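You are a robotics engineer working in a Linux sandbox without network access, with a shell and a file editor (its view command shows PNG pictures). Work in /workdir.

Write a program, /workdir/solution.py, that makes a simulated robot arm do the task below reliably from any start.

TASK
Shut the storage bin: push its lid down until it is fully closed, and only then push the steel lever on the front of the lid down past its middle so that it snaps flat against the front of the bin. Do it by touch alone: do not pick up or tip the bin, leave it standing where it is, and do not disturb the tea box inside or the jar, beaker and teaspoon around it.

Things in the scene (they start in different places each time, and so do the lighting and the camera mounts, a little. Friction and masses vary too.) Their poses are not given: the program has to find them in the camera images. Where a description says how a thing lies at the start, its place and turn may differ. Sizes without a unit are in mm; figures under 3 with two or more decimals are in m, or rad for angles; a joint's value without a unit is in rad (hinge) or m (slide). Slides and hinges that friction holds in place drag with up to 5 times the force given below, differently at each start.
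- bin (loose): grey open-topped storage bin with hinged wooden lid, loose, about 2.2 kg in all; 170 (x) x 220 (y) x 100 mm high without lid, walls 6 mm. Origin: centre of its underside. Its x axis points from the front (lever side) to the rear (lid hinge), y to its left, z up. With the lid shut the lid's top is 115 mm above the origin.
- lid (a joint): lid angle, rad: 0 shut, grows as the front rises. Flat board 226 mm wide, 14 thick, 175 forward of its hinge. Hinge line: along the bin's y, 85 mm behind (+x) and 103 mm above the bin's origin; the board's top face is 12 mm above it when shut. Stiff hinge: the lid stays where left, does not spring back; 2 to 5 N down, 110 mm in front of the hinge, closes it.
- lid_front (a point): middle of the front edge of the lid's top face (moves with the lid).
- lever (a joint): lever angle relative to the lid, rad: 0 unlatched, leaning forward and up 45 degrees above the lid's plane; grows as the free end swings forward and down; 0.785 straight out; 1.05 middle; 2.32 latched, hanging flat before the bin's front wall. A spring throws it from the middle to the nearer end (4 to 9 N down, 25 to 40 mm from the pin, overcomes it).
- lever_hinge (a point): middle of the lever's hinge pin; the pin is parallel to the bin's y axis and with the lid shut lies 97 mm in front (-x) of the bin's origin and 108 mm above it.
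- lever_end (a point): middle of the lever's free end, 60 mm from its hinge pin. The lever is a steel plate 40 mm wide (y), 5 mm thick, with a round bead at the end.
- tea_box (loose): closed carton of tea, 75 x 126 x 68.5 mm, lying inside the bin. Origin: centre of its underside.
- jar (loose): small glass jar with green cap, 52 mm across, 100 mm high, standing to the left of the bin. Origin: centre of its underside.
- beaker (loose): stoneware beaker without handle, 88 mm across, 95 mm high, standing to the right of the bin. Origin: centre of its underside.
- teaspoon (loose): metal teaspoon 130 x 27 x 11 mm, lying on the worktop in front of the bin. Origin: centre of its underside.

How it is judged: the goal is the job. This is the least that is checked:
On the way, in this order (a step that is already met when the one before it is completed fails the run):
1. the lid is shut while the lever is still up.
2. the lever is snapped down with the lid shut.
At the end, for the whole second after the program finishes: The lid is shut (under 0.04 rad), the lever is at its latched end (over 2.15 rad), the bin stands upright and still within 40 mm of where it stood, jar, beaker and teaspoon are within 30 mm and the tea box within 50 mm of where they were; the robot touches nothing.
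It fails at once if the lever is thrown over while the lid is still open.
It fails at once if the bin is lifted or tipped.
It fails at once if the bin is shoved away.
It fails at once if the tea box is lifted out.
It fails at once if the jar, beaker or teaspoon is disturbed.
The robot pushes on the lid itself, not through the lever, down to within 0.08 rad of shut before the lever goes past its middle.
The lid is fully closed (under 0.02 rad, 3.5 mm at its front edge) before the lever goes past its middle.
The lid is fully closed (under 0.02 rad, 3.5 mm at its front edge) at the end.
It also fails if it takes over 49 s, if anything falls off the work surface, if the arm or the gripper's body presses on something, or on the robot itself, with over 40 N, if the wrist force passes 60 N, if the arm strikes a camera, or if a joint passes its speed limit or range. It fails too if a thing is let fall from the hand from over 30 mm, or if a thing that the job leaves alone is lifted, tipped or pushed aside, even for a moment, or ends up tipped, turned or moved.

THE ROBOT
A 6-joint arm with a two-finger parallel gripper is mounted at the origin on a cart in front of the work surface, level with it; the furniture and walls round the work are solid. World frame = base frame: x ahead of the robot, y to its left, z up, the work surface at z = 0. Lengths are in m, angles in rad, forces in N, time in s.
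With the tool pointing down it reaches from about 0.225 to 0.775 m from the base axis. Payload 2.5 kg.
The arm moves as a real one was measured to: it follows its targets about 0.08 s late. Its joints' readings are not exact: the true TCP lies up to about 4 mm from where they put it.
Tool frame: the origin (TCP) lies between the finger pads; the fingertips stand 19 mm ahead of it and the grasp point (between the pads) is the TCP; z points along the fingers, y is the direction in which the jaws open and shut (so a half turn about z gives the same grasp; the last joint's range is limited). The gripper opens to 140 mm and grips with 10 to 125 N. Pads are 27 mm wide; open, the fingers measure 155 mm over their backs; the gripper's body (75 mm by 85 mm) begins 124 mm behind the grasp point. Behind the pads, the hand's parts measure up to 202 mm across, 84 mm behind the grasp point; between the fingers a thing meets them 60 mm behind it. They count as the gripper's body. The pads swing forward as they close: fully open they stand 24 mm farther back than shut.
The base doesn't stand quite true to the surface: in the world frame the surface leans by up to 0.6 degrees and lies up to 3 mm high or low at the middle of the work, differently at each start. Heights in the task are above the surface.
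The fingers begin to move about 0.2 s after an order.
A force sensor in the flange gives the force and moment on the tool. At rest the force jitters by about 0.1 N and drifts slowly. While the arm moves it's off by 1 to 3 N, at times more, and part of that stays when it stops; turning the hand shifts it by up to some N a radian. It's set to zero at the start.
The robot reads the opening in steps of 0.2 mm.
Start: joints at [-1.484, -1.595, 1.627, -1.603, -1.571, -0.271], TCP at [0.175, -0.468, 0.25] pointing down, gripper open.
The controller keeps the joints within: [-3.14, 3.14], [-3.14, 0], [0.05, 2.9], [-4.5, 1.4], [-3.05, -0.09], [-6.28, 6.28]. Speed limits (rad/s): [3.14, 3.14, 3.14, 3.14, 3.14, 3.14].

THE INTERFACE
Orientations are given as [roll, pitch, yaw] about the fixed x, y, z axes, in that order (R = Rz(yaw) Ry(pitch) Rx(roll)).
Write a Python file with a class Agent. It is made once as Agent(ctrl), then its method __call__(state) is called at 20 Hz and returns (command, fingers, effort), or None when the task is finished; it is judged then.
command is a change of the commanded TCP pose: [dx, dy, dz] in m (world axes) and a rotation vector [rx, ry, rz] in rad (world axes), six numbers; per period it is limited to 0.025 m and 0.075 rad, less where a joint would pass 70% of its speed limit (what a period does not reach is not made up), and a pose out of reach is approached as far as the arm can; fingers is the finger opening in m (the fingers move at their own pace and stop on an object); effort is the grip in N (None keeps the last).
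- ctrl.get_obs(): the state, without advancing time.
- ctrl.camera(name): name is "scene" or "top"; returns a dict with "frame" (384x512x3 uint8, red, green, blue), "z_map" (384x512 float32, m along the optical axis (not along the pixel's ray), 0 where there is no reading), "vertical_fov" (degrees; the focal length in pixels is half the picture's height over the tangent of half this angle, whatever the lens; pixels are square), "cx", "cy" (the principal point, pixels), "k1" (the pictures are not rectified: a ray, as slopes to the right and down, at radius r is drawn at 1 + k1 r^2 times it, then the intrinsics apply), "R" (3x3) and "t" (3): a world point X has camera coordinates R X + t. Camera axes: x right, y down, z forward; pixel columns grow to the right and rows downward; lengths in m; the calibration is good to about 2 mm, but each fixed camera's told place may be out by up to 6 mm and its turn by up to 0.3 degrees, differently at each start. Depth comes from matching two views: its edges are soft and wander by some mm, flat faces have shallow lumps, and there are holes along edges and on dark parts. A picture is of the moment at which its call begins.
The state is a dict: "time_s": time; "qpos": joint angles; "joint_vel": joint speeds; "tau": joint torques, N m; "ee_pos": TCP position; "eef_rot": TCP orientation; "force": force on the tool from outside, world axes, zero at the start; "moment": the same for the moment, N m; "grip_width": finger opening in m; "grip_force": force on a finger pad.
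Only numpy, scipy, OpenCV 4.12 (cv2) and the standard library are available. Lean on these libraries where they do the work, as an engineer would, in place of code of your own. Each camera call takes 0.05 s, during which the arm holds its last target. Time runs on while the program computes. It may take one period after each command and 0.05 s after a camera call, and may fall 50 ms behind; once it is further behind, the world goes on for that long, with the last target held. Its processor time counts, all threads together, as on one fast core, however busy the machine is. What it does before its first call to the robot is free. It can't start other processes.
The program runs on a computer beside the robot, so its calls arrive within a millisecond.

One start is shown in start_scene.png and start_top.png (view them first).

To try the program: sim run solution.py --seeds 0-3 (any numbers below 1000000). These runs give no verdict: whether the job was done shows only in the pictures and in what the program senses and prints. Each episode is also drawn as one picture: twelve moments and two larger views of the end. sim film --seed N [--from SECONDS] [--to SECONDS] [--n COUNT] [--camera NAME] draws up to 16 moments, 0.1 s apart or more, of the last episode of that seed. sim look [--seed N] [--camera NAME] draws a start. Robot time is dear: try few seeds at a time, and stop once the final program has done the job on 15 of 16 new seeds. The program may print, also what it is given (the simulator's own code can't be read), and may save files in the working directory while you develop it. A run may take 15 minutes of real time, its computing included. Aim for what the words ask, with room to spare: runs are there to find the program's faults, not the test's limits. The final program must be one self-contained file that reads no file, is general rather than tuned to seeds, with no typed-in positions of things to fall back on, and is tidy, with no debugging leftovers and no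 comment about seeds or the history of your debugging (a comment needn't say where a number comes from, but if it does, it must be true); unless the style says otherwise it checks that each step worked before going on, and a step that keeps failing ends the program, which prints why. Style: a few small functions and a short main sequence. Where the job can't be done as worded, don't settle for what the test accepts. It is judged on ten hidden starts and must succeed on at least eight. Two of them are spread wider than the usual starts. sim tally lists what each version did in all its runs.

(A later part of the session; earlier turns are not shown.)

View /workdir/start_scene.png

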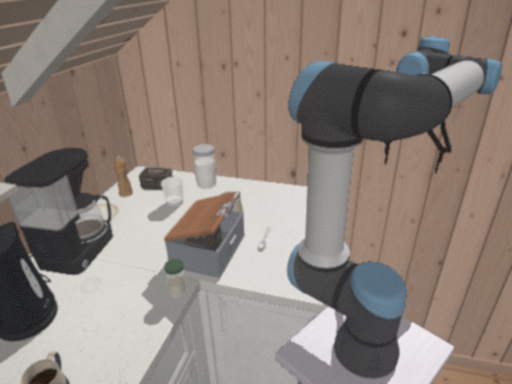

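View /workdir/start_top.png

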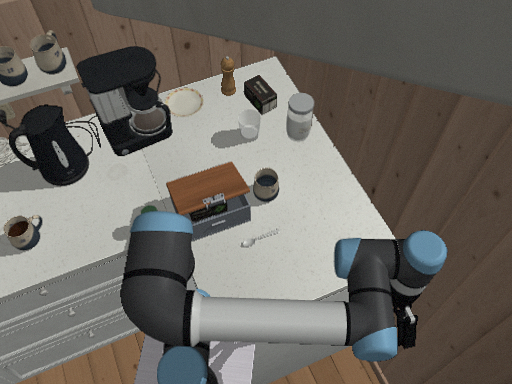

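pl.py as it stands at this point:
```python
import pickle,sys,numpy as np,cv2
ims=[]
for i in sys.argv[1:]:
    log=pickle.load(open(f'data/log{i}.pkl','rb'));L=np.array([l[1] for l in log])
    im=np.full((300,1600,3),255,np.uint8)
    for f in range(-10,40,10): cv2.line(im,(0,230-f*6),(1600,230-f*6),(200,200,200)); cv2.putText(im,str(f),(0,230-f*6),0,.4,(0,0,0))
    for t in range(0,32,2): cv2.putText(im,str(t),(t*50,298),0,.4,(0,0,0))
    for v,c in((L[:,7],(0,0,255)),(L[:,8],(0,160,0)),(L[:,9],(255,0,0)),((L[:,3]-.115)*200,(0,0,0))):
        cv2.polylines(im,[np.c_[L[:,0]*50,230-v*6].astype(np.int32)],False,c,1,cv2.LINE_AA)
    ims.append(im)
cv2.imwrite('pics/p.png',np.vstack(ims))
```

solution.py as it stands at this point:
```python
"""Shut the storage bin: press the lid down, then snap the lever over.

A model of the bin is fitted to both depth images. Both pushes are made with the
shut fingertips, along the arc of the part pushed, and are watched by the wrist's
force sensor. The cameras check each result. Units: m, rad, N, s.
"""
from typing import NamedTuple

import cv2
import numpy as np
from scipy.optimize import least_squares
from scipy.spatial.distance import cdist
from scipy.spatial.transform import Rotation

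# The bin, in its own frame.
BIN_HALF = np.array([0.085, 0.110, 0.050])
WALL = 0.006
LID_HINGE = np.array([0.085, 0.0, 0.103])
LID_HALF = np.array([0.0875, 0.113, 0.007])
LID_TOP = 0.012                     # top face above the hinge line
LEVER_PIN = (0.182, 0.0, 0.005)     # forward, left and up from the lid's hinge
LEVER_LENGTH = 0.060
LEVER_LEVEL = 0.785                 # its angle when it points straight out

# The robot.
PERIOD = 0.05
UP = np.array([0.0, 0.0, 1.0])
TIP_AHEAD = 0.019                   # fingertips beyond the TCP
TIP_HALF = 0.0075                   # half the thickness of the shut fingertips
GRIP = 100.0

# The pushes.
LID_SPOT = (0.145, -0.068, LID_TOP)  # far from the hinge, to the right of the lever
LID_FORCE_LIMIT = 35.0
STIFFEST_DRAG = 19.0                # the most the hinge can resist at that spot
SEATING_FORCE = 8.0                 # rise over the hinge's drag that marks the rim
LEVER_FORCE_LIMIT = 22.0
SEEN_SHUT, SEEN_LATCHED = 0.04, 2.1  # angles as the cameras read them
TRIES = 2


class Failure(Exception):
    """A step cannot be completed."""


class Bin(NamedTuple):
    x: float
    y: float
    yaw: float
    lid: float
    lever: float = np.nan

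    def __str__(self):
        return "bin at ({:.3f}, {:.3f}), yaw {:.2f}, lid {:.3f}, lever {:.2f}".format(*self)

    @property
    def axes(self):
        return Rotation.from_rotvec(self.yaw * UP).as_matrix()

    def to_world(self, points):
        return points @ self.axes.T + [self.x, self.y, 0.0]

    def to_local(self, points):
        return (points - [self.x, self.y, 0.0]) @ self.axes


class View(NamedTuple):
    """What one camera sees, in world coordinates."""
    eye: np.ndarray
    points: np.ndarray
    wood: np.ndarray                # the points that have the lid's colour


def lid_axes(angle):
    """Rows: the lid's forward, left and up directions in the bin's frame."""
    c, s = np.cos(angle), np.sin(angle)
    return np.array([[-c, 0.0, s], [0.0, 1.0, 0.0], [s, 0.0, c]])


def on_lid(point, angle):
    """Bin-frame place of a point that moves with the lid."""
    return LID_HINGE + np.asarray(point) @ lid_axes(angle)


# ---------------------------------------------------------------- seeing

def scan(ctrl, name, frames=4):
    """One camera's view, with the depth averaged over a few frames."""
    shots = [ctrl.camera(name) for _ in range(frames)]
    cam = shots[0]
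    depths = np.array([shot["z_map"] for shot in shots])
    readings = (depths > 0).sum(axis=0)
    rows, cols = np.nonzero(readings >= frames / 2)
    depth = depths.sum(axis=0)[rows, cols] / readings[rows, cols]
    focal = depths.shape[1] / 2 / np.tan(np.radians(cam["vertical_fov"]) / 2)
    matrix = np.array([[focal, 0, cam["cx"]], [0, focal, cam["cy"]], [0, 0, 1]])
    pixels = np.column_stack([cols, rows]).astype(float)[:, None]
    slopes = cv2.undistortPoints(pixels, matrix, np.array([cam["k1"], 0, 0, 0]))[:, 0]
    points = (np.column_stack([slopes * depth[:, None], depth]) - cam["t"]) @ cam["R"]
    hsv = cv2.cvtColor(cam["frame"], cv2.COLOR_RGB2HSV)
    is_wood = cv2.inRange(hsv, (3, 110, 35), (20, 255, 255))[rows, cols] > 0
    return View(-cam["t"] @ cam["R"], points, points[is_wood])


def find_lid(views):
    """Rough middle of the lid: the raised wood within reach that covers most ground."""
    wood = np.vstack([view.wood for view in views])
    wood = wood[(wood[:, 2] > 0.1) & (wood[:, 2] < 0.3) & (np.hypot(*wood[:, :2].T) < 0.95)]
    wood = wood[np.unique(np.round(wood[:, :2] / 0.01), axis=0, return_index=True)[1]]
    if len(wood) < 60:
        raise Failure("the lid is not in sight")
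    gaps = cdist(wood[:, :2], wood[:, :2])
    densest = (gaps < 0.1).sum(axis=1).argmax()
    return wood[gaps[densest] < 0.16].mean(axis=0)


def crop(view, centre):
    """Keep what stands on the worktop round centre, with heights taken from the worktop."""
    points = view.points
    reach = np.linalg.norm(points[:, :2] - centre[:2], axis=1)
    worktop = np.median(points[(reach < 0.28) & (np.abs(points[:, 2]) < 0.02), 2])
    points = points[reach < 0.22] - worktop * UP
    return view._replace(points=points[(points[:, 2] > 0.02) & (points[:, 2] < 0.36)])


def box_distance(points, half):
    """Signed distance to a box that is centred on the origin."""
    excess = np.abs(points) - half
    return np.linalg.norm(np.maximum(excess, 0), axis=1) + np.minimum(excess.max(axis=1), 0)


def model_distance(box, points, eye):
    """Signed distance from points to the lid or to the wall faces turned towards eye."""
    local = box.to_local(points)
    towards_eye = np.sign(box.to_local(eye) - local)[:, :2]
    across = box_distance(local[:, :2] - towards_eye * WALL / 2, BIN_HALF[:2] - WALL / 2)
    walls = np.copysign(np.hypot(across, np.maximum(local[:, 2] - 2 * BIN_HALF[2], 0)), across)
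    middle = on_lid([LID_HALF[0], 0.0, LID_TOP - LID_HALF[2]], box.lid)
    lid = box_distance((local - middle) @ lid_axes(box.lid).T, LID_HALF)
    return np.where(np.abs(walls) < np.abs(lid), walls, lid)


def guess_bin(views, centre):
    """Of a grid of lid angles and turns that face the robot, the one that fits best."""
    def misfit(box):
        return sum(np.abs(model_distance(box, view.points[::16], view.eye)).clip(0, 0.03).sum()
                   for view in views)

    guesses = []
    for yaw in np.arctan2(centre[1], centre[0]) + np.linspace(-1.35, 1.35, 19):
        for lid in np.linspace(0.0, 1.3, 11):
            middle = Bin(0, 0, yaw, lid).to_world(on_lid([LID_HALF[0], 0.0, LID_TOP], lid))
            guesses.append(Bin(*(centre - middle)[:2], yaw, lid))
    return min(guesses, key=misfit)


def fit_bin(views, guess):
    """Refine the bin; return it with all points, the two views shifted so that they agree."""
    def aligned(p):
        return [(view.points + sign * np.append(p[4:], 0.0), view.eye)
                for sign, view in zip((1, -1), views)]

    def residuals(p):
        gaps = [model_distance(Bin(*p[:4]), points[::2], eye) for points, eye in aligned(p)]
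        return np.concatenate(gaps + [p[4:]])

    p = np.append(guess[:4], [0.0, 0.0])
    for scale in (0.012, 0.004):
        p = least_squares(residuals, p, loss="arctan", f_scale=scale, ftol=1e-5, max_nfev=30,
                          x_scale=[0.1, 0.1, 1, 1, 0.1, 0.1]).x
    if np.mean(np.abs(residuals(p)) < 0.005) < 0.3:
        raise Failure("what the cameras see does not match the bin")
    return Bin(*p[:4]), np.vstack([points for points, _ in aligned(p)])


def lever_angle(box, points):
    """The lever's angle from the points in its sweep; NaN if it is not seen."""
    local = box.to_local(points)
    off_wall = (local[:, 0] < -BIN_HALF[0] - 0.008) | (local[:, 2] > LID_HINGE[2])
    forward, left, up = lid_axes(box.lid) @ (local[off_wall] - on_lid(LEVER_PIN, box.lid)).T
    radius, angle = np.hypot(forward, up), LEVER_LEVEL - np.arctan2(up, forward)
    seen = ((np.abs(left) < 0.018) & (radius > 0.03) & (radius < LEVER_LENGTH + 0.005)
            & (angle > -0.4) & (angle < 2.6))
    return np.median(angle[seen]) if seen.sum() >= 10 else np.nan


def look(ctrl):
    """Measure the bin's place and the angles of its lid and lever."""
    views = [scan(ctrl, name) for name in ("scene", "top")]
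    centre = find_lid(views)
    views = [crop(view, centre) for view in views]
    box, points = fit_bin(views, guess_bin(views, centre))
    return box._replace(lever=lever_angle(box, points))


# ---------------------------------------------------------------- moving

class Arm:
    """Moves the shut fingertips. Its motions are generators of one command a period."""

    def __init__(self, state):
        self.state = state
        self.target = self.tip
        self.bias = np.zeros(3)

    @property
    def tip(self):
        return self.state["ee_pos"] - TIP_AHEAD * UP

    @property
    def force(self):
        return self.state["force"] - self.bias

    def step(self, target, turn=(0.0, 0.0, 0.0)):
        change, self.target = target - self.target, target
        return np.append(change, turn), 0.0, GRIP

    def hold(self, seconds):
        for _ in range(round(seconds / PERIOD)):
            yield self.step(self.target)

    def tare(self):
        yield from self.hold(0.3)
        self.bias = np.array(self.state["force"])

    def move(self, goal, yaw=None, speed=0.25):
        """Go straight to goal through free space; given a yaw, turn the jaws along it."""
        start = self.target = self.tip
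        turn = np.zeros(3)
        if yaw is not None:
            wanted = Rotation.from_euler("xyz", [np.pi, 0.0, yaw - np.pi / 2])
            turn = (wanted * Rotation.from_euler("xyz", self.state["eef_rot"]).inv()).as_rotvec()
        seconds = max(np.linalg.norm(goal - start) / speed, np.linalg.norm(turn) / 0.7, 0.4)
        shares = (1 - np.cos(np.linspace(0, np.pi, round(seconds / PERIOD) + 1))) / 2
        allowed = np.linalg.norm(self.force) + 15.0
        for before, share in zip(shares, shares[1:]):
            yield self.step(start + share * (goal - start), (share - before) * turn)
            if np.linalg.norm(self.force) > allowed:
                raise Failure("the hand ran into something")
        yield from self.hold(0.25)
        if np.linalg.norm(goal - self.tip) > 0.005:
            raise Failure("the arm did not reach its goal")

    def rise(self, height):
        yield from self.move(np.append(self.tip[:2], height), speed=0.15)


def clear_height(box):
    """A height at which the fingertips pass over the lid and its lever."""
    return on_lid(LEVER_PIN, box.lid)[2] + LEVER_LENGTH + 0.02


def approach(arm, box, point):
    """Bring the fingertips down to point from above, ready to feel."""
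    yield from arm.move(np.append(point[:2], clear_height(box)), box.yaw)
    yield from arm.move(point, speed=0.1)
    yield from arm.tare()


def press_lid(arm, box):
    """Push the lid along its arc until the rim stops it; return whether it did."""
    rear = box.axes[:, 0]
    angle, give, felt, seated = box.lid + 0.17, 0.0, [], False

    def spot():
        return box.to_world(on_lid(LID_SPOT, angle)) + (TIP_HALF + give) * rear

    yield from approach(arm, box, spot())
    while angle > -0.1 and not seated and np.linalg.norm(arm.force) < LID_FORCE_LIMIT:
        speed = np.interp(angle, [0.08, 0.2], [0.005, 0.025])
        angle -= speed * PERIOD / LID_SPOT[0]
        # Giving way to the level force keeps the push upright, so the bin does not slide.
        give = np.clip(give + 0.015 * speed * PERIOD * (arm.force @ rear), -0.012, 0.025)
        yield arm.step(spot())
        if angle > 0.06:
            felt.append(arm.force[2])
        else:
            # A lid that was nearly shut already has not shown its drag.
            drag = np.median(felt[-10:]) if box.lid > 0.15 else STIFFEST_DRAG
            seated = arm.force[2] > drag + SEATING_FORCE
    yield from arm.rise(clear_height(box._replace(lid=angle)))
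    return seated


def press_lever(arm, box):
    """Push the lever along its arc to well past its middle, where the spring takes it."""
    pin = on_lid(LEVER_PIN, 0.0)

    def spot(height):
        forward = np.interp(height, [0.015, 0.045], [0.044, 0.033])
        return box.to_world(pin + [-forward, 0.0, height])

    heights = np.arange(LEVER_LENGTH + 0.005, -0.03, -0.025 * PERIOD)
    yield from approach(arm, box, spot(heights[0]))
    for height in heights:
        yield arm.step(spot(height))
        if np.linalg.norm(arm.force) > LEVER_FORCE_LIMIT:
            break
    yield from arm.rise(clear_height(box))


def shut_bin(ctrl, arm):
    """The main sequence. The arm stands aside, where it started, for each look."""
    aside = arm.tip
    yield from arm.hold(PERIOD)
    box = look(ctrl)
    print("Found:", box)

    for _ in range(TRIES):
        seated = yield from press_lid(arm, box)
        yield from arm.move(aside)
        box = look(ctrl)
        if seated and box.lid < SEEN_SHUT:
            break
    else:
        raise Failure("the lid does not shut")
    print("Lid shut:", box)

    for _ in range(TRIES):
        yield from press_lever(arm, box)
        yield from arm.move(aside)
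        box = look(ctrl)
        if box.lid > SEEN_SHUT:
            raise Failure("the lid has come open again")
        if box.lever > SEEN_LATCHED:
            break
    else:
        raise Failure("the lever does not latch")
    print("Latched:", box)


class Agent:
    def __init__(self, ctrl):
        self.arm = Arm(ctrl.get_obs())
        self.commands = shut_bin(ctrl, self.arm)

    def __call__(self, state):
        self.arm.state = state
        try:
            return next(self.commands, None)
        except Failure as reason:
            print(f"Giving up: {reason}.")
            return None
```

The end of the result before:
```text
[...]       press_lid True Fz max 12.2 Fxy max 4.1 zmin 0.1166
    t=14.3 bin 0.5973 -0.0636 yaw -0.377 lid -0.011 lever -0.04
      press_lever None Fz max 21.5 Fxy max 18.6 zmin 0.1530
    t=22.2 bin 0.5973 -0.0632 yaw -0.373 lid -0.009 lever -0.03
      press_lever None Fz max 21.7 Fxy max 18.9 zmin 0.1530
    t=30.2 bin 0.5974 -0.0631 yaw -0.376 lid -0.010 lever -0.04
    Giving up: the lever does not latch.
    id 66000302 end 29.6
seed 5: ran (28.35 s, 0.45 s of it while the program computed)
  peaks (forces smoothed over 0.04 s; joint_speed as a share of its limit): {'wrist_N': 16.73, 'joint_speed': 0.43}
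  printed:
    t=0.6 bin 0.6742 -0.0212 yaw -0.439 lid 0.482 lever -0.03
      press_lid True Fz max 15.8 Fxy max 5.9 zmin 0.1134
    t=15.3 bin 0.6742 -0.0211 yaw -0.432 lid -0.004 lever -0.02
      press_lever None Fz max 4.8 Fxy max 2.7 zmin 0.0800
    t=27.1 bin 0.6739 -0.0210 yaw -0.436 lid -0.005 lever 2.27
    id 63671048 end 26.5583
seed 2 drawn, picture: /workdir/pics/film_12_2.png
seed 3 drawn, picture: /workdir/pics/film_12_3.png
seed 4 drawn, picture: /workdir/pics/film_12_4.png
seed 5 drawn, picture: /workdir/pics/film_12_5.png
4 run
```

```bash
cd /workdir; python3 pl.py 63668817 64503705 66000302 63671048; python3 - <<'E'
import pickle,numpy as np
np.set_printoptions(linewidth=200,precision=1,suppress=True)
for i in (66000302,63668817,64503705,138304414):
    L=np.array([l[1] for l in pickle.load(open(f'/workdir/data/log{i}.pkl','rb')) if l[0]=='press_lever']);L[:,1:7]*=1e3;L[:,10]*=1e3
    j=np.argmax(L[:,3]<160);print(i);print(L[j:j+16])
E
sim film --seed 4 --from 17.6 --to 19.2 --n 4 --camera scene
```

View /workdir/pics/p.png

```text
66000302
[[  18.4 -130.    -0.   159.8 -130.     0.   156.8    1.    -0.5   -0.6    0. ]
 [  18.4 -130.    -0.   158.5 -130.     0.   155.5    0.2   -0.4    0.1    0. ]
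 [  18.4 -130.    -0.   157.3 -130.     0.   154.2   -0.4   -0.     0.3    0. ]
 [  18.5 -130.    -0.   156.  -130.     0.   153.    -0.3   -0.    -0.     0. ]
 [  18.6 -130.    -0.   154.9 -130.5   -0.   151.8   -7.4   -0.9   12.6    0. ]
 [  18.6 -130.5    0.   153.9 -130.5    0.   155.1  -15.1   -1.1   20.     0. ]
 [  18.6 -131.2    0.1  153.  -130.5    0.   158.6  -18.5   -1.5   21.5    0.2]
 [  18.7 -131.4    0.   153.4 -130.5    0.   163.8  -11.    -1.1   12.2    0. ]
 [  18.8 -130.8    0.   155.9 -130.5    0.   170.     1.7   -0.1    0.5    0. ]
 [  18.8 -130.7   -0.   160.  -130.5    0.   176.1    0.    -0.2   -1.6    0. ]
 [  18.9 -130.6   -0.   165.5 -130.5    0.   181.4    0.2    0.    -1.8    0. ]
 [  18.9 -130.5   -0.   171.4 -130.5    0.   184.8    0.    -1.2    0.7    0. ]
 [  18.9 -130.3   -0.   176.9 -130.5    0.   186.1    0.6   -0.2    0.3    0. ]
 [  19.  -130.2   -0.   181.  -130.5    0.   186.1   -0.     0.2    1.3    0. ]
 [  19.1 -130.2    0.   183.2 -130.5    0.   186.1    0.2   -0.2    0.4    0. ]
 [  19.1 -130.3   -0.   183.9 -130.5    0.   186.1    0.3   -0.1   -0.1    0. ]]
63668817
[[  18.3 -130.    -0.   159.8 -130.     0.   156.8    0.3    0.7    0.9    0. ]
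 [  18.3 -130.    -0.   158.5 -130.     0.   155.5    0.8    0.7    0.4    0. ]
 [  18.4 -130.    -0.   157.3 -130.     0.   154.2    0.2    0.3    0.4    0. ]
 [  18.4 -130.    -0.   156.  -130.     0.   153.     0.     0.4    1.1    0. ]
 [  18.5 -130.    -0.   154.8 -130.5   -0.   151.8    0.1    0.4    0.2    0. ]
 [  18.5 -130.    -0.   153.5 -130.9    0.   150.5    0.2    0.4   -0.     0. ]
 [  18.6 -130.3    0.   152.3 -131.4    0.   149.2   -1.     0.3    5.7    0. ]
 [  18.6 -130.8    0.1  151.3 -131.8   -0.   148.    -5.7   -0.2   11.2    0. ]
 [  18.7 -131.4    0.1  150.2 -132.3   -0.   146.8   -1.5   -0.6    8.7    0. ]
 [  18.7 -131.6    0.1  148.9 -132.8   -0.   145.5   -0.8    1.     5.5    0. ]
 [  18.8 -132.     0.1  147.6 -133.2   -0.   144.2    0.1    0.9    4.8    0. ]
 [  18.8 -132.4    0.1  146.4 -133.7    0.   143.     1.     0.9    3.8   -0. ]
 [  18.9 -132.8    0.1  145.1 -134.1   -0.   141.8    0.6    0.8    3.6   -0. ]
 [  18.9 -133.3    0.1  143.8 -134.6    0.   140.5    0.5    0.9    3.4   -0. ]
 [  19.  -133.7    0.   142.5 -135.    -0.   139.2    0.9    1.1    3.    -0. ]
 [  19.  -134.1    0.   141.3 -135.5    0.   138.     1.2    0.1    2.8   -0. ]]
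64503705
[[  17.4 -130.    -0.   159.8 -130.    -0.   156.8   -0.2    0.1    0.1    0. ]
 [  17.4 -130.    -0.   158.5 -130.    -0.   155.5   -0.2    0.2   -0.1    0. ]
 [  17.5 -130.    -0.   157.3 -130.    -0.   154.2    0.3    0.1   -0.3    0. ]
 [  17.5 -130.    -0.   156.  -130.    -0.   153.     0.2   -0.1   -0.7    0. ]
 [  17.6 -130.    -0.   154.8 -130.5    0.   151.8    0.3    0.3   -0.3    0. ]
 [  17.6 -130.    -0.   153.5 -130.9   -0.   150.5    0.9   -0.1   -0.1    0. ]
 [  17.7 -130.3   -0.   152.2 -131.4   -0.   149.2    0.8    0.3    0.4    0. ]
 [  17.7 -130.8   -0.   151.  -131.8    0.   148.     0.7    0.6   -0.2    0. ]
 [  17.8 -131.2   -0.   149.7 -132.3   -0.   146.8    0.6    0.6   -0.4    0. ]
 [  17.8 -131.7   -0.   148.5 -132.8    0.   145.5    0.4    0.7   -0.     0. ]
 [  17.9 -132.1   -0.   147.3 -133.2    0.   144.2    0.4    0.5   -0.6    0. ]
 [  17.9 -132.6   -0.   146.  -133.7   -0.   143.     0.7    0.5   -0.1    0. ]
 [  18.  -133.    -0.   144.8 -134.1   -0.   141.8    0.5   -0.    -0.1    0. ]
 [  18.  -133.4   -0.   143.6 -134.6    0.   140.5    0.7   -0.3    4.4   -0. ]
 [  18.1 -133.7   -0.1  142.5 -135.    -0.   139.2    0.7    0.1    4.4   -0. ]
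 [  18.1 -134.1   -0.1  141.3 -135.5   -0.   138.     1.    -0.6    4.7   -0. ]]
138304414
[[  16.7 -130.    -0.   159.8 -130.     0.   156.8   -1.     0.6    0.4    0. ]
 [  16.8 -130.    -0.   158.5 -130.     0.   155.5   -0.9   -0.    -0.1    0. ]
 [  16.8 -130.    -0.   157.3 -130.     0.   154.2   -0.7    0.3    0.     0. ]
 [  16.9 -130.    -0.   156.  -130.     0.   153.     0.2   -0.1    0.6    0. ]
 [  16.9 -130.    -0.   154.8 -130.5   -0.   151.8    0.2   -0.4    0.1    0. ]
 [  17.  -129.9   -0.   153.6 -130.9    0.   150.5    0.1   -0.1    4.9   -0. ]
 [  17.  -130.1   -0.   152.5 -131.4    0.   149.2    0.1   -0.3    4.8   -0. ]
 [  17.1 -130.4   -0.1  151.3 -131.8    0.   148.     0.7    0.     4.5   -0. ]
 [  17.1 -130.9   -0.   150.  -132.3   -0.   146.8    0.7    0.1    3.9   -0. ]
 [  17.2 -131.3   -0.   148.8 -132.8    0.   145.5    0.7    0.1    2.6   -0. ]
 [  17.2 -131.7   -0.   147.6 -133.2   -0.   144.2    1.5   -0.5    2.6   -0. ]
 [  17.3 -132.2   -0.   146.3 -133.7    0.   143.    -0.5    0.1    4.2   -0. ]
 [  17.3 -132.8   -0.   145.  -134.1    0.   141.8   -1.    -0.2    4.2    0. ]
 [  17.4 -133.3   -0.   143.8 -134.6   -0.   140.5   -0.7   -0.6    4.2    0. ]
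 [  17.4 -133.8   -0.   142.5 -135.     0.   139.2   -1.2   -0.7    4.     0. ]
 [  17.5 -134.2   -0.   141.3 -135.5    0.   138.    -1.3   -0.7    3.6    0. ]]
picture: /workdir/pics/part_0_4.png
```

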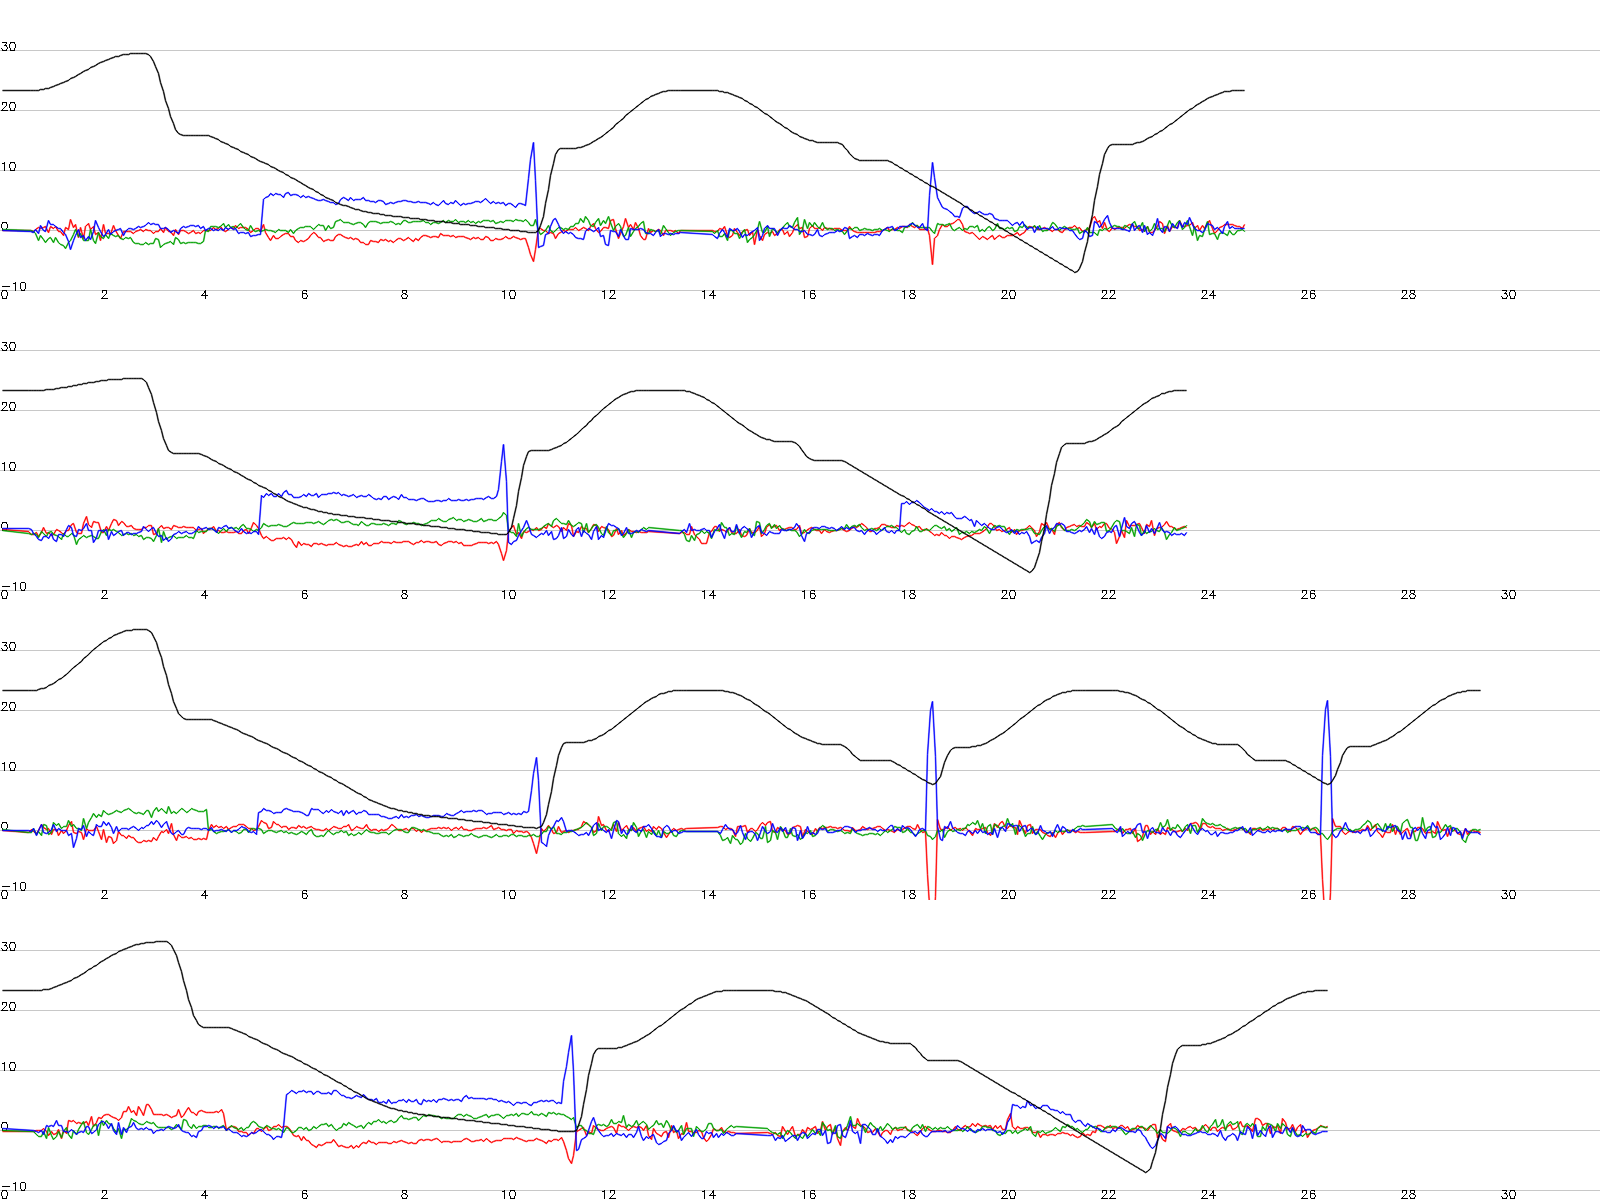

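```bash
cd /workdir; python3 - <<'E'
s=open('solution.py').read()
def rep(a,b):
    global s
    assert s.count(a)==1,a
    s=s.replace(a,b)
rep('''    """Push the lever along its arc to well past its middle, where the spring takes it."""
''','''    """Push the lever to well past its middle, where the spring takes it.

    The stroke meets the plate squarely, going forward and down, and only then goes
    straight down: a fingertip lowered upright onto the raised end would jam by friction.
    """
''')
rep("[0.015, 0.045], [0.044, 0.033]","[0.013, 0.055], [0.042, 0.0]")
rep("np.arange(LEVER_LENGTH + 0.005, -0.03, -0.025 * PERIOD)","np.arange(0.055, -0.03, -0.02 * PERIOD)")
rep("shut fingertips, along the arc of the part pushed, and are watched by the wrist's\nforce sensor.","shut fingertips, follow the swing of the part pushed, and are watched by the wrist's\nforce sensor.")
open('solution.py','w').write(s)
E
cat solution.py devtail.py > dev.py; sim run dev.py --seeds 2-4 | grep -v -e Found -e "Lid shut" -e Latched | tee out.txt; python3 pl.py $(awk '$1=="id"{print $2}' out.txt)
```

View /workdir/pics/p.png

```text
seed 2: ran (27.19 s, 0.44 s of it while the program computed)
  peaks (forces smoothed over 0.04 s; joint_speed as a share of its limit): {'wrist_N': 16.03, 'joint_speed': 0.5}
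  printed:
    t=0.6 bin 0.6033 -0.0783 yaw -0.576 lid 0.420 lever 0.03
      press_lid True Fz max 15.2 Fxy max 5.2 zmin 0.1131
    t=14.2 bin 0.6041 -0.0763 yaw -0.573 lid -0.003 lever -0.01
      press_lever None Fz max 5.2 Fxy max 5.3 zmin 0.0796
    t=25.9 bin 0.6037 -0.0770 yaw -0.577 lid -0.005 lever 2.28
    id 99231014 end 25.3167
seed 3: ran (26.07 s, 0.33 s of it while the program computed)
  peaks (forces smoothed over 0.04 s; joint_speed as a share of its limit): {'wrist_N': 15.05, 'joint_speed': 0.41}
  printed:
    t=0.5 bin 0.5898 -0.0782 yaw -0.193 lid 0.297 lever 0.06
      press_lid True Fz max 14.8 Fxy max 5.9 zmin 0.1114
    t=13.5 bin 0.5897 -0.0787 yaw -0.194 lid 0.002 lever 0.01
      press_lever None Fz max 5.7 Fxy max 5.0 zmin 0.0796
    t=24.8 bin 0.5894 -0.0785 yaw -0.193 lid 0.003 lever 2.28
    id 88632669 end 24.2833
seed 4: ran (27.22 s, 0.42 s of it while the program computed)
  peaks (forces smoothed over 0.04 s; joint_speed as a share of its limit): {'wrist_N': 11.91, 'joint_speed': 0.44}
  printed:
    t=0.7 bin 0.5969 -0.0633 yaw -0.371 lid 0.546 lever -0.03
      press_lid True Fz max 11.6 Fxy max 4.1 zmin 0.1166
    t=14.4 bin 0.5973 -0.0636 yaw -0.377 lid -0.014 lever -0.04
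      press_lever None Fz max 5.9 Fxy max 4.7 zmin 0.0796
    t=25.9 bin 0.5975 -0.0632 yaw -0.377 lid -0.011 lever 2.28
    id 89023340 end 25.4417
seed 2 drawn, picture: /workdir/pics/film_15_2.png
seed 3 drawn, picture: /workdir/pics/film_15_3.png
seed 4 drawn, picture: /workdir/pics/film_15_4.png
3 run
```

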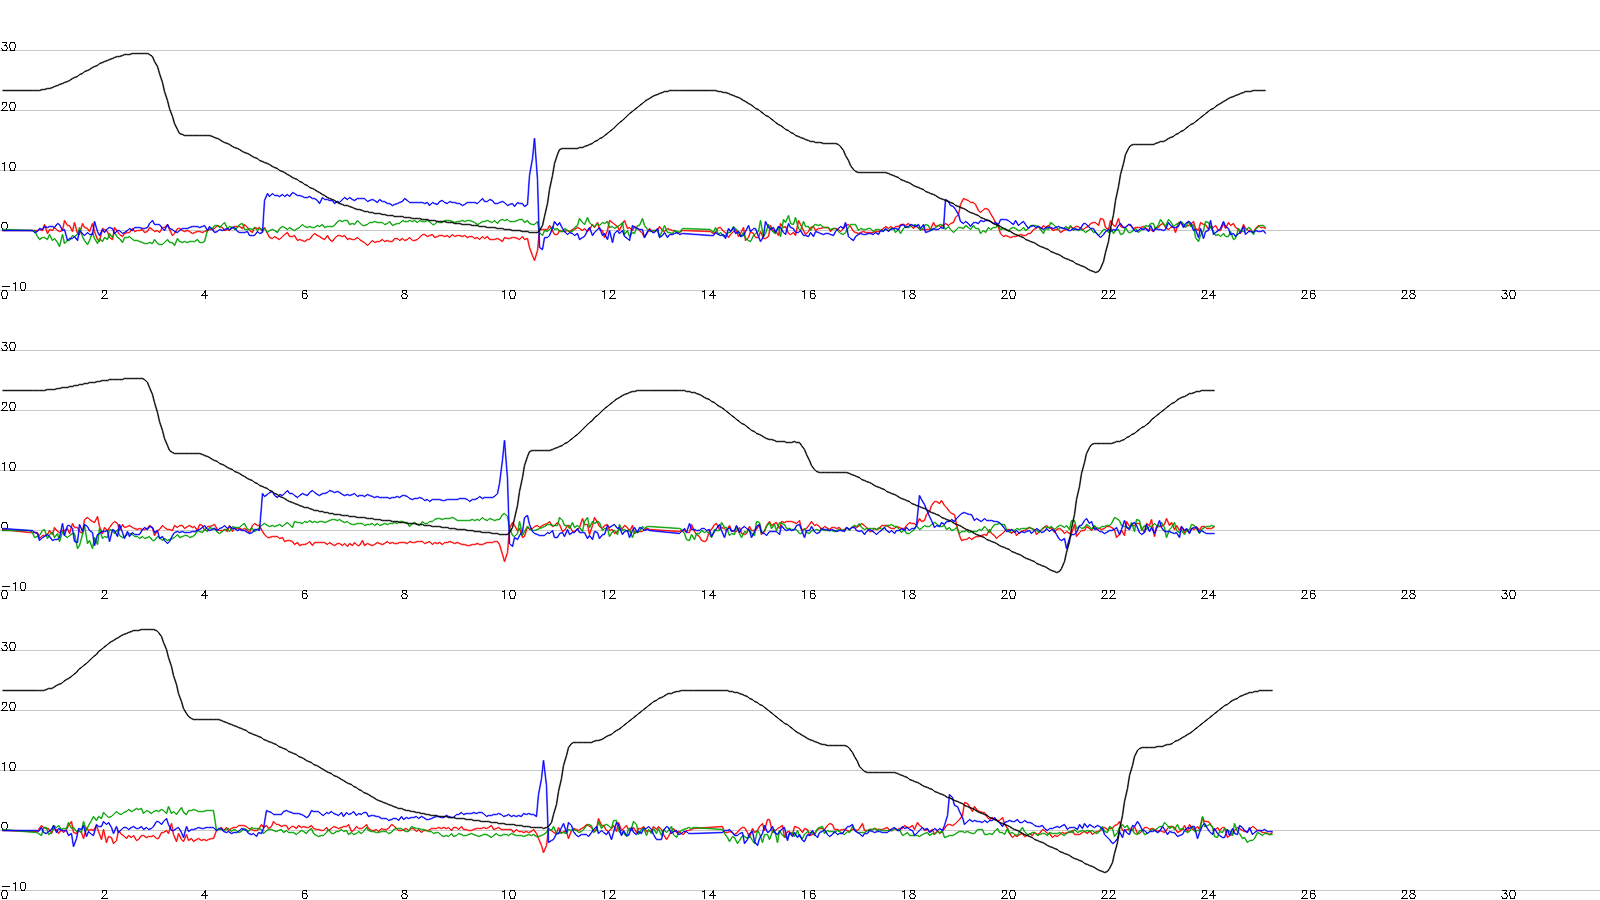

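```bash
cd /workdir; sim run solution.py --seeds 100-103; sim run solution.py --seeds 104-107
```

```text
seed 100: ran (28.96 s, 0.26 s of it while the program computed)
  peaks (forces smoothed over 0.04 s; joint_speed as a share of its limit): {'wrist_N': 15.01, 'joint_speed': 0.52}
  printed:
    Found: bin at (0.587, -0.031), yaw -0.68, lid 0.632, lever -0.05
    Lid shut: bin at (0.586, -0.032), yaw -0.68, lid -0.003, lever -0.03
    Latched: bin at (0.586, -0.032), yaw -0.68, lid -0.005, lever 2.30
seed 101: ran (27.59 s, 0.29 s of it while the program computed)
  peaks (forces smoothed over 0.04 s; joint_speed as a share of its limit): {'wrist_N': 14.01, 'joint_speed': 0.27}
  printed:
    Found: bin at (0.672, -0.081), yaw 0.39, lid 0.478, lever 0.05
    Lid shut: bin at (0.672, -0.081), yaw 0.40, lid -0.001, lever 0.00
    Latched: bin at (0.672, -0.081), yaw 0.40, lid -0.002, lever 2.31
seed 102: ran (26.67 s, 0.38 s of it while the program computed)
  peaks (forces smoothed over 0.04 s; joint_speed as a share of its limit): {'wrist_N': 16.87, 'joint_speed': 0.48}
  printed:
    Found: bin at (0.515, -0.143), yaw -0.36, lid 0.599, lever -0.03
    Lid shut: bin at (0.516, -0.144), yaw -0.36, lid -0.010, lever -0.02
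    Latched: bin at (0.516, -0.143), yaw -0.36, lid -0.009, lever 2.24
seed 103: ran (25.02 s, 0.37 s of it while the program computed)
  peaks (forces smoothed over 0.04 s; joint_speed as a share of its limit): {'wrist_N': 14.94, 'joint_speed': 0.32}
  printed:
    Found: bin at (0.587, -0.206), yaw 0.11, lid 0.367, lever 0.02
    Lid shut: bin at (0.587, -0.209), yaw 0.11, lid -0.003, lever -0.05
    Latched: bin at (0.587, -0.209), yaw 0.11, lid -0.002, lever 2.29
seed 100 drawn, picture: /workdir/pics/film_19_100.png
seed 101 drawn, picture: /workdir/pics/film_19_101.png
seed 102 drawn, picture: /workdir/pics/film_19_102.png
seed 103 drawn, picture: /workdir/pics/film_19_103.png
4 run
seed 104: ran (27.77 s, 0.32 s of it while the program computed)
  peaks (forces smoothed over 0.04 s; joint_speed as a share of its limit): {'wrist_N': 14.61, 'joint_speed': 0.4}
  printed:
    Found: bin at (0.597, -0.017), yaw -0.17, lid 0.494, lever -0.01
    Lid shut: bin at (0.596, -0.017), yaw -0.17, lid 0.001, lever -0.04
    Latched: bin at (0.596, -0.017), yaw -0.17, lid -0.001, lever 2.28
seed 105: ran (28.4 s, 0.3 s of it while the program computed)
  peaks (forces smoothed over 0.04 s; joint_speed as a share of its limit): {'wrist_N': 13.66, 'joint_speed': 0.41}
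  printed:
    Found: bin at (0.635, 0.010), yaw -0.28, lid 0.553, lever -0.03
    Lid shut: bin at (0.634, 0.010), yaw -0.28, lid 0.001, lever -0.01
    Latched: bin at (0.634, 0.010), yaw -0.27, lid 0.005, lever 2.29
seed 106: ran (24.26 s, 0.41 s of it while the program computed)
  peaks (forces smoothed over 0.04 s; joint_speed as a share of its limit): {'wrist_N': 14.77, 'joint_speed': 0.54}
  printed:
    Found: bin at (0.606, -0.313), yaw -0.62, lid 0.302, lever 0.03
    Lid shut: bin at (0.605, -0.313), yaw -0.62, lid -0.007, lever -0.02
    Latched: bin at (0.605, -0.313), yaw -0.63, lid -0.006, lever 2.32
seed 107: ran (24.72 s, 0.32 s of it while the program computed)
  peaks (forces smoothed over 0.04 s; joint_speed as a share of its limit): {'wrist_N': 14.29, 'joint_speed': 0.4}
  printed:
    Found: bin at (0.579, -0.194), yaw -0.14, lid 0.386, lever -0.05
    Lid shut: bin at (0.579, -0.192), yaw -0.15, lid -0.011, lever -0.03
    Latched: bin at (0.580, -0.192), yaw -0.15, lid -0.005, lever 2.22
seed 104 drawn, picture: /workdir/pics/film_23_104.png
seed 105 drawn, picture: /workdir/pics/film_23_105.png
seed 106 drawn, picture: /workdir/pics/film_23_106.png
seed 107 drawn, picture: /workdir/pics/film_23_107.png
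4 run
```

View /workdir/pics/film_23_106.png

```bash
cd /workdir; sim tally; sed -n '1,75p;190,400p' solution.py
```

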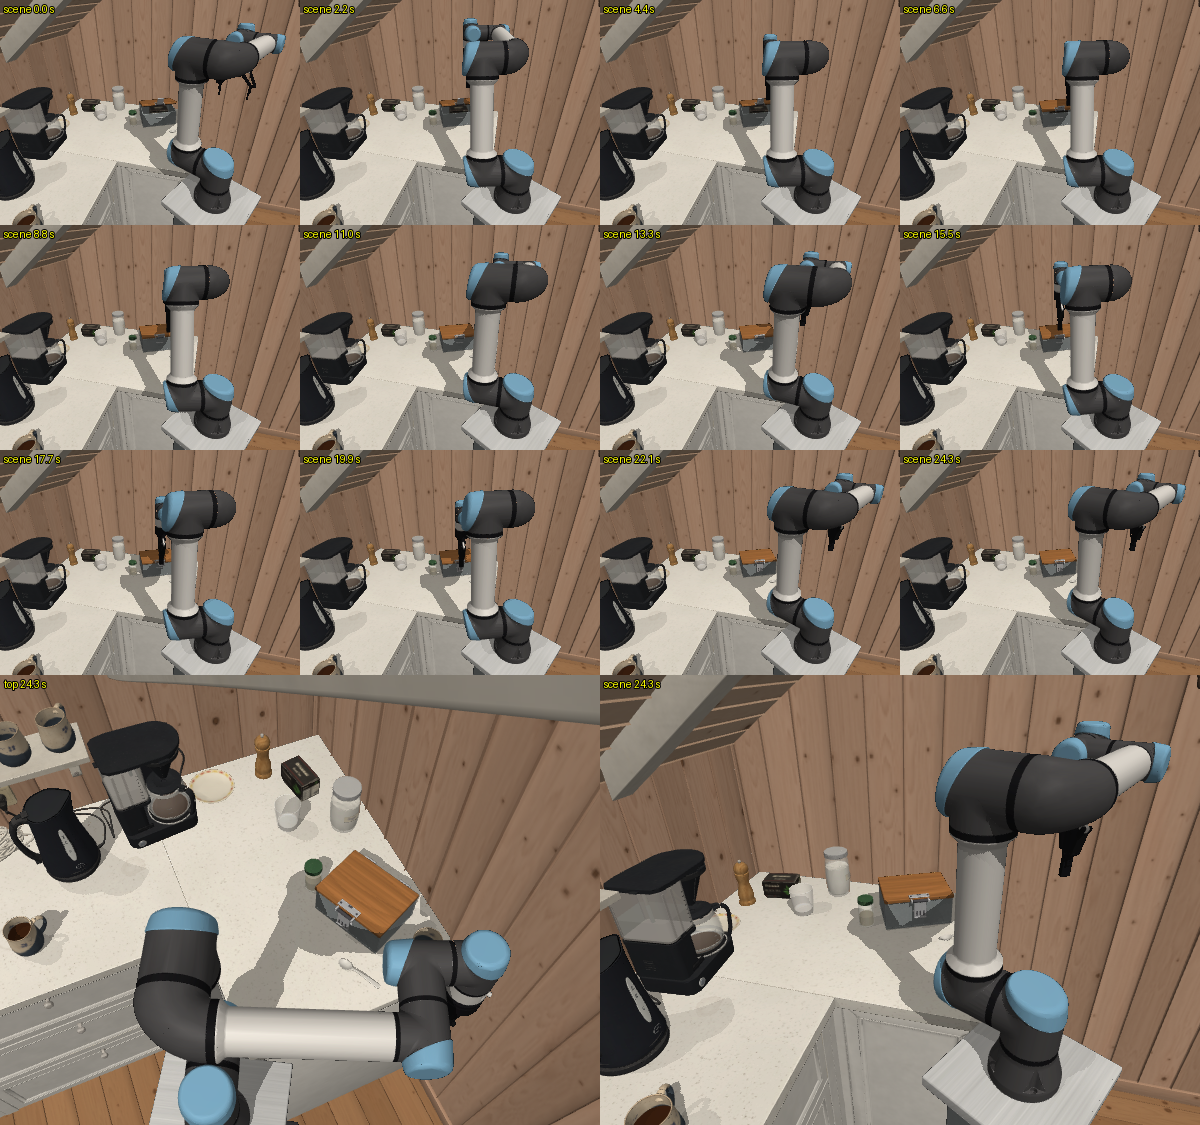

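```text
version 1, grab.py: 6 runs, on seeds 0-5; peak wrist force 0 N, highest fall 0 mm, largest shift of a thing to be left alone 0 mm
version 2, dev.py: 2 runs, on seeds 0-1; peak wrist force 17 N, highest fall 0 mm, largest shift of a thing to be left alone 0 mm
version 3, dev.py: 4 runs, on seeds 2-5; peak wrist force 26 N, highest fall 0 mm, largest shift of a thing to be left alone 0 mm
version 4, dev.py: 3 runs, on seeds 2-4; peak wrist force 16 N, highest fall 0 mm, largest shift of a thing to be left alone 0 mm
version 5, solution.py as it stands: 8 runs, on seeds 100-107; peak wrist force 17 N, highest fall 0 mm, largest shift of a thing to be left alone 0 mm
"""Shut the storage bin: press the lid down, then snap the lever over.

A model of the bin is fitted to both depth images. Both pushes are made with the
shut fingertips, follow the swing of the part pushed, and are watched by the wrist's
force sensor. The cameras check each result. Units: m, rad, N, s.
"""
from typing import NamedTuple

import cv2
import numpy as np
from scipy.optimize import least_squares
from scipy.spatial.distance import cdist
from scipy.spatial.transform import Rotation

# The bin, in its own frame.
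BIN_HALF = np.array([0.085, 0.110, 0.050])
WALL = 0.006
LID_HINGE = np.array([0.085, 0.0, 0.103])
LID_HALF = np.array([0.0875, 0.113, 0.007])
LID_TOP = 0.012                     # top face above the hinge line
LEVER_PIN = (0.182, 0.0, 0.005)     # forward, left and up from the lid's hinge
LEVER_LENGTH = 0.060
LEVER_LEVEL = 0.785                 # its angle when it points straight out

# The robot.
PERIOD = 0.05
UP = np.array([0.0, 0.0, 1.0])
TIP_AHEAD = 0.019                   # fingertips beyond the TCP
TIP_HALF = 0.0075                   # half the thickness of the shut fingertips
GRIP = 100.0

# The pushes.
LID_SPOT = (0.145, -0.068, LID_TOP)  # far from the hinge, to the right of the lever
LID_FORCE_LIMIT = 35.0
STIFFEST_DRAG = 19.0                # the most the hinge can resist at that spot
SEATING_FORCE = 8.0                 # rise over the hinge's drag that marks the rim
LEVER_FORCE_LIMIT = 22.0
SEEN_SHUT, SEEN_LATCHED = 0.04, 2.1  # angles as the cameras read them
TRIES = 2


class Failure(Exception):
    """A step cannot be completed."""


class Bin(NamedTuple):
    x: float
    y: float
    yaw: float
    lid: float
    lever: float = np.nan

    def __str__(self):
        return "bin at ({:.3f}, {:.3f}), yaw {:.2f}, lid {:.3f}, lever {:.2f}".format(*self)

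    @property
    def axes(self):
        return Rotation.from_rotvec(self.yaw * UP).as_matrix()

    def to_world(self, points):
        return points @ self.axes.T + [self.x, self.y, 0.0]

    def to_local(self, points):
        return (points - [self.x, self.y, 0.0]) @ self.axes


class View(NamedTuple):
    """What one camera sees, in world coordinates."""
    eye: np.ndarray
    points: np.ndarray
    wood: np.ndarray                # the points that have the lid's colour


def lid_axes(angle):
    """Rows: the lid's forward, left and up directions in the bin's frame."""
    centre = find_lid(views)
    views = [crop(view, centre) for view in views]
    box, points = fit_bin(views, guess_bin(views, centre))
    return box._replace(lever=lever_angle(box, points))


# ---------------------------------------------------------------- moving

class Arm:
    """Moves the shut fingertips. Its motions are generators of one command a period."""

    def __init__(self, state):
        self.state = state
        self.target = self.tip
        self.bias = np.zeros(3)

    @property
    def tip(self):
        return self.state["ee_pos"] - TIP_AHEAD * UP

    @property
    def force(self):
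        return self.state["force"] - self.bias

    def step(self, target, turn=(0.0, 0.0, 0.0)):
        change, self.target = target - self.target, target
        return np.append(change, turn), 0.0, GRIP

    def hold(self, seconds):
        for _ in range(round(seconds / PERIOD)):
            yield self.step(self.target)

    def tare(self):
        yield from self.hold(0.3)
        self.bias = np.array(self.state["force"])

    def move(self, goal, yaw=None, speed=0.25):
        """Go straight to goal through free space; given a yaw, turn the jaws along it."""
        start = self.target = self.tip
        turn = np.zeros(3)
        if yaw is not None:
            wanted = Rotation.from_euler("xyz", [np.pi, 0.0, yaw - np.pi / 2])
            turn = (wanted * Rotation.from_euler("xyz", self.state["eef_rot"]).inv()).as_rotvec()
        seconds = max(np.linalg.norm(goal - start) / speed, np.linalg.norm(turn) / 0.7, 0.4)
        shares = (1 - np.cos(np.linspace(0, np.pi, round(seconds / PERIOD) + 1))) / 2
        allowed = np.linalg.norm(self.force) + 15.0
        for before, share in zip(shares, shares[1:]):
            yield self.step(start + share * (goal - start), (share - before) * turn)
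            if np.linalg.norm(self.force) > allowed:
                raise Failure("the hand ran into something")
        yield from self.hold(0.25)
        if np.linalg.norm(goal - self.tip) > 0.005:
            raise Failure("the arm did not reach its goal")

    def rise(self, height):
        yield from self.move(np.append(self.tip[:2], height), speed=0.15)


def clear_height(box):
    """A height at which the fingertips pass over the lid and its lever."""
    return on_lid(LEVER_PIN, box.lid)[2] + LEVER_LENGTH + 0.02


def approach(arm, box, point):
    """Bring the fingertips down to point from above, ready to feel."""
    yield from arm.move(np.append(point[:2], clear_height(box)), box.yaw)
    yield from arm.move(point, speed=0.1)
    yield from arm.tare()


def press_lid(arm, box):
    """Push the lid along its arc until the rim stops it; return whether it did."""
    rear = box.axes[:, 0]
    angle, give, felt, seated = box.lid + 0.17, 0.0, [], False

    def spot():
        return box.to_world(on_lid(LID_SPOT, angle)) + (TIP_HALF + give) * rear

    yield from approach(arm, box, spot())
    while angle > -0.1 and not seated and np.linalg.norm(arm.force) < LID_FORCE_LIMIT:
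        speed = np.interp(angle, [0.08, 0.2], [0.005, 0.025])
        angle -= speed * PERIOD / LID_SPOT[0]
        # Giving way to the level force keeps the push upright, so the bin does not slide.
        give = np.clip(give + 0.015 * speed * PERIOD * (arm.force @ rear), -0.012, 0.025)
        yield arm.step(spot())
        if angle > 0.06:
            felt.append(arm.force[2])
        else:
            # A lid that was nearly shut already has not shown its drag.
            drag = np.median(felt[-10:]) if box.lid > 0.15 else STIFFEST_DRAG
            seated = arm.force[2] > drag + SEATING_FORCE
    yield from arm.rise(clear_height(box._replace(lid=angle)))
    return seated


def press_lever(arm, box):
    """Push the lever to well past its middle, where the spring takes it.

    The stroke meets the plate squarely, going forward and down, and only then goes
    straight down: a fingertip lowered upright onto the raised end would jam by friction.
    """
    pin = on_lid(LEVER_PIN, 0.0)

    def spot(height):
        forward = np.interp(height, [0.013, 0.055], [0.042, 0.0])
        return box.to_world(pin + [-forward, 0.0, height])

    heights = np.arange(0.055, -0.03, -0.02 * PERIOD)
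    yield from approach(arm, box, spot(heights[0]))
    for height in heights:
        yield arm.step(spot(height))
        if np.linalg.norm(arm.force) > LEVER_FORCE_LIMIT:
            break
    yield from arm.rise(clear_height(box))


def shut_bin(ctrl, arm):
    """The main sequence. The arm stands aside, where it started, for each look."""
    aside = arm.tip
    yield from arm.hold(PERIOD)
    box = look(ctrl)
    print("Found:", box)

    for _ in range(TRIES):
        seated = yield from press_lid(arm, box)
        yield from arm.move(aside)
        box = look(ctrl)
        if seated and box.lid < SEEN_SHUT:
            break
    else:
        raise Failure("the lid does not shut")
    print("Lid shut:", box)

    for _ in range(TRIES):
        yield from press_lever(arm, box)
        yield from arm.move(aside)
        box = look(ctrl)
        if box.lid > SEEN_SHUT:
            raise Failure("the lid has come open again")
        if box.lever > SEEN_LATCHED:
            break
    else:
        raise Failure("the lever does not latch")
    print("Latched:", box)


class Agent:
    def __init__(self, ctrl):
        self.arm = Arm(ctrl.get_obs())
        self.commands = shut_bin(ctrl, self.arm)

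    def __call__(self, state):
        self.arm.state = state
        try:
            return next(self.commands, None)
        except Failure as reason:
            print(f"Giving up: {reason}.")
            return None
```

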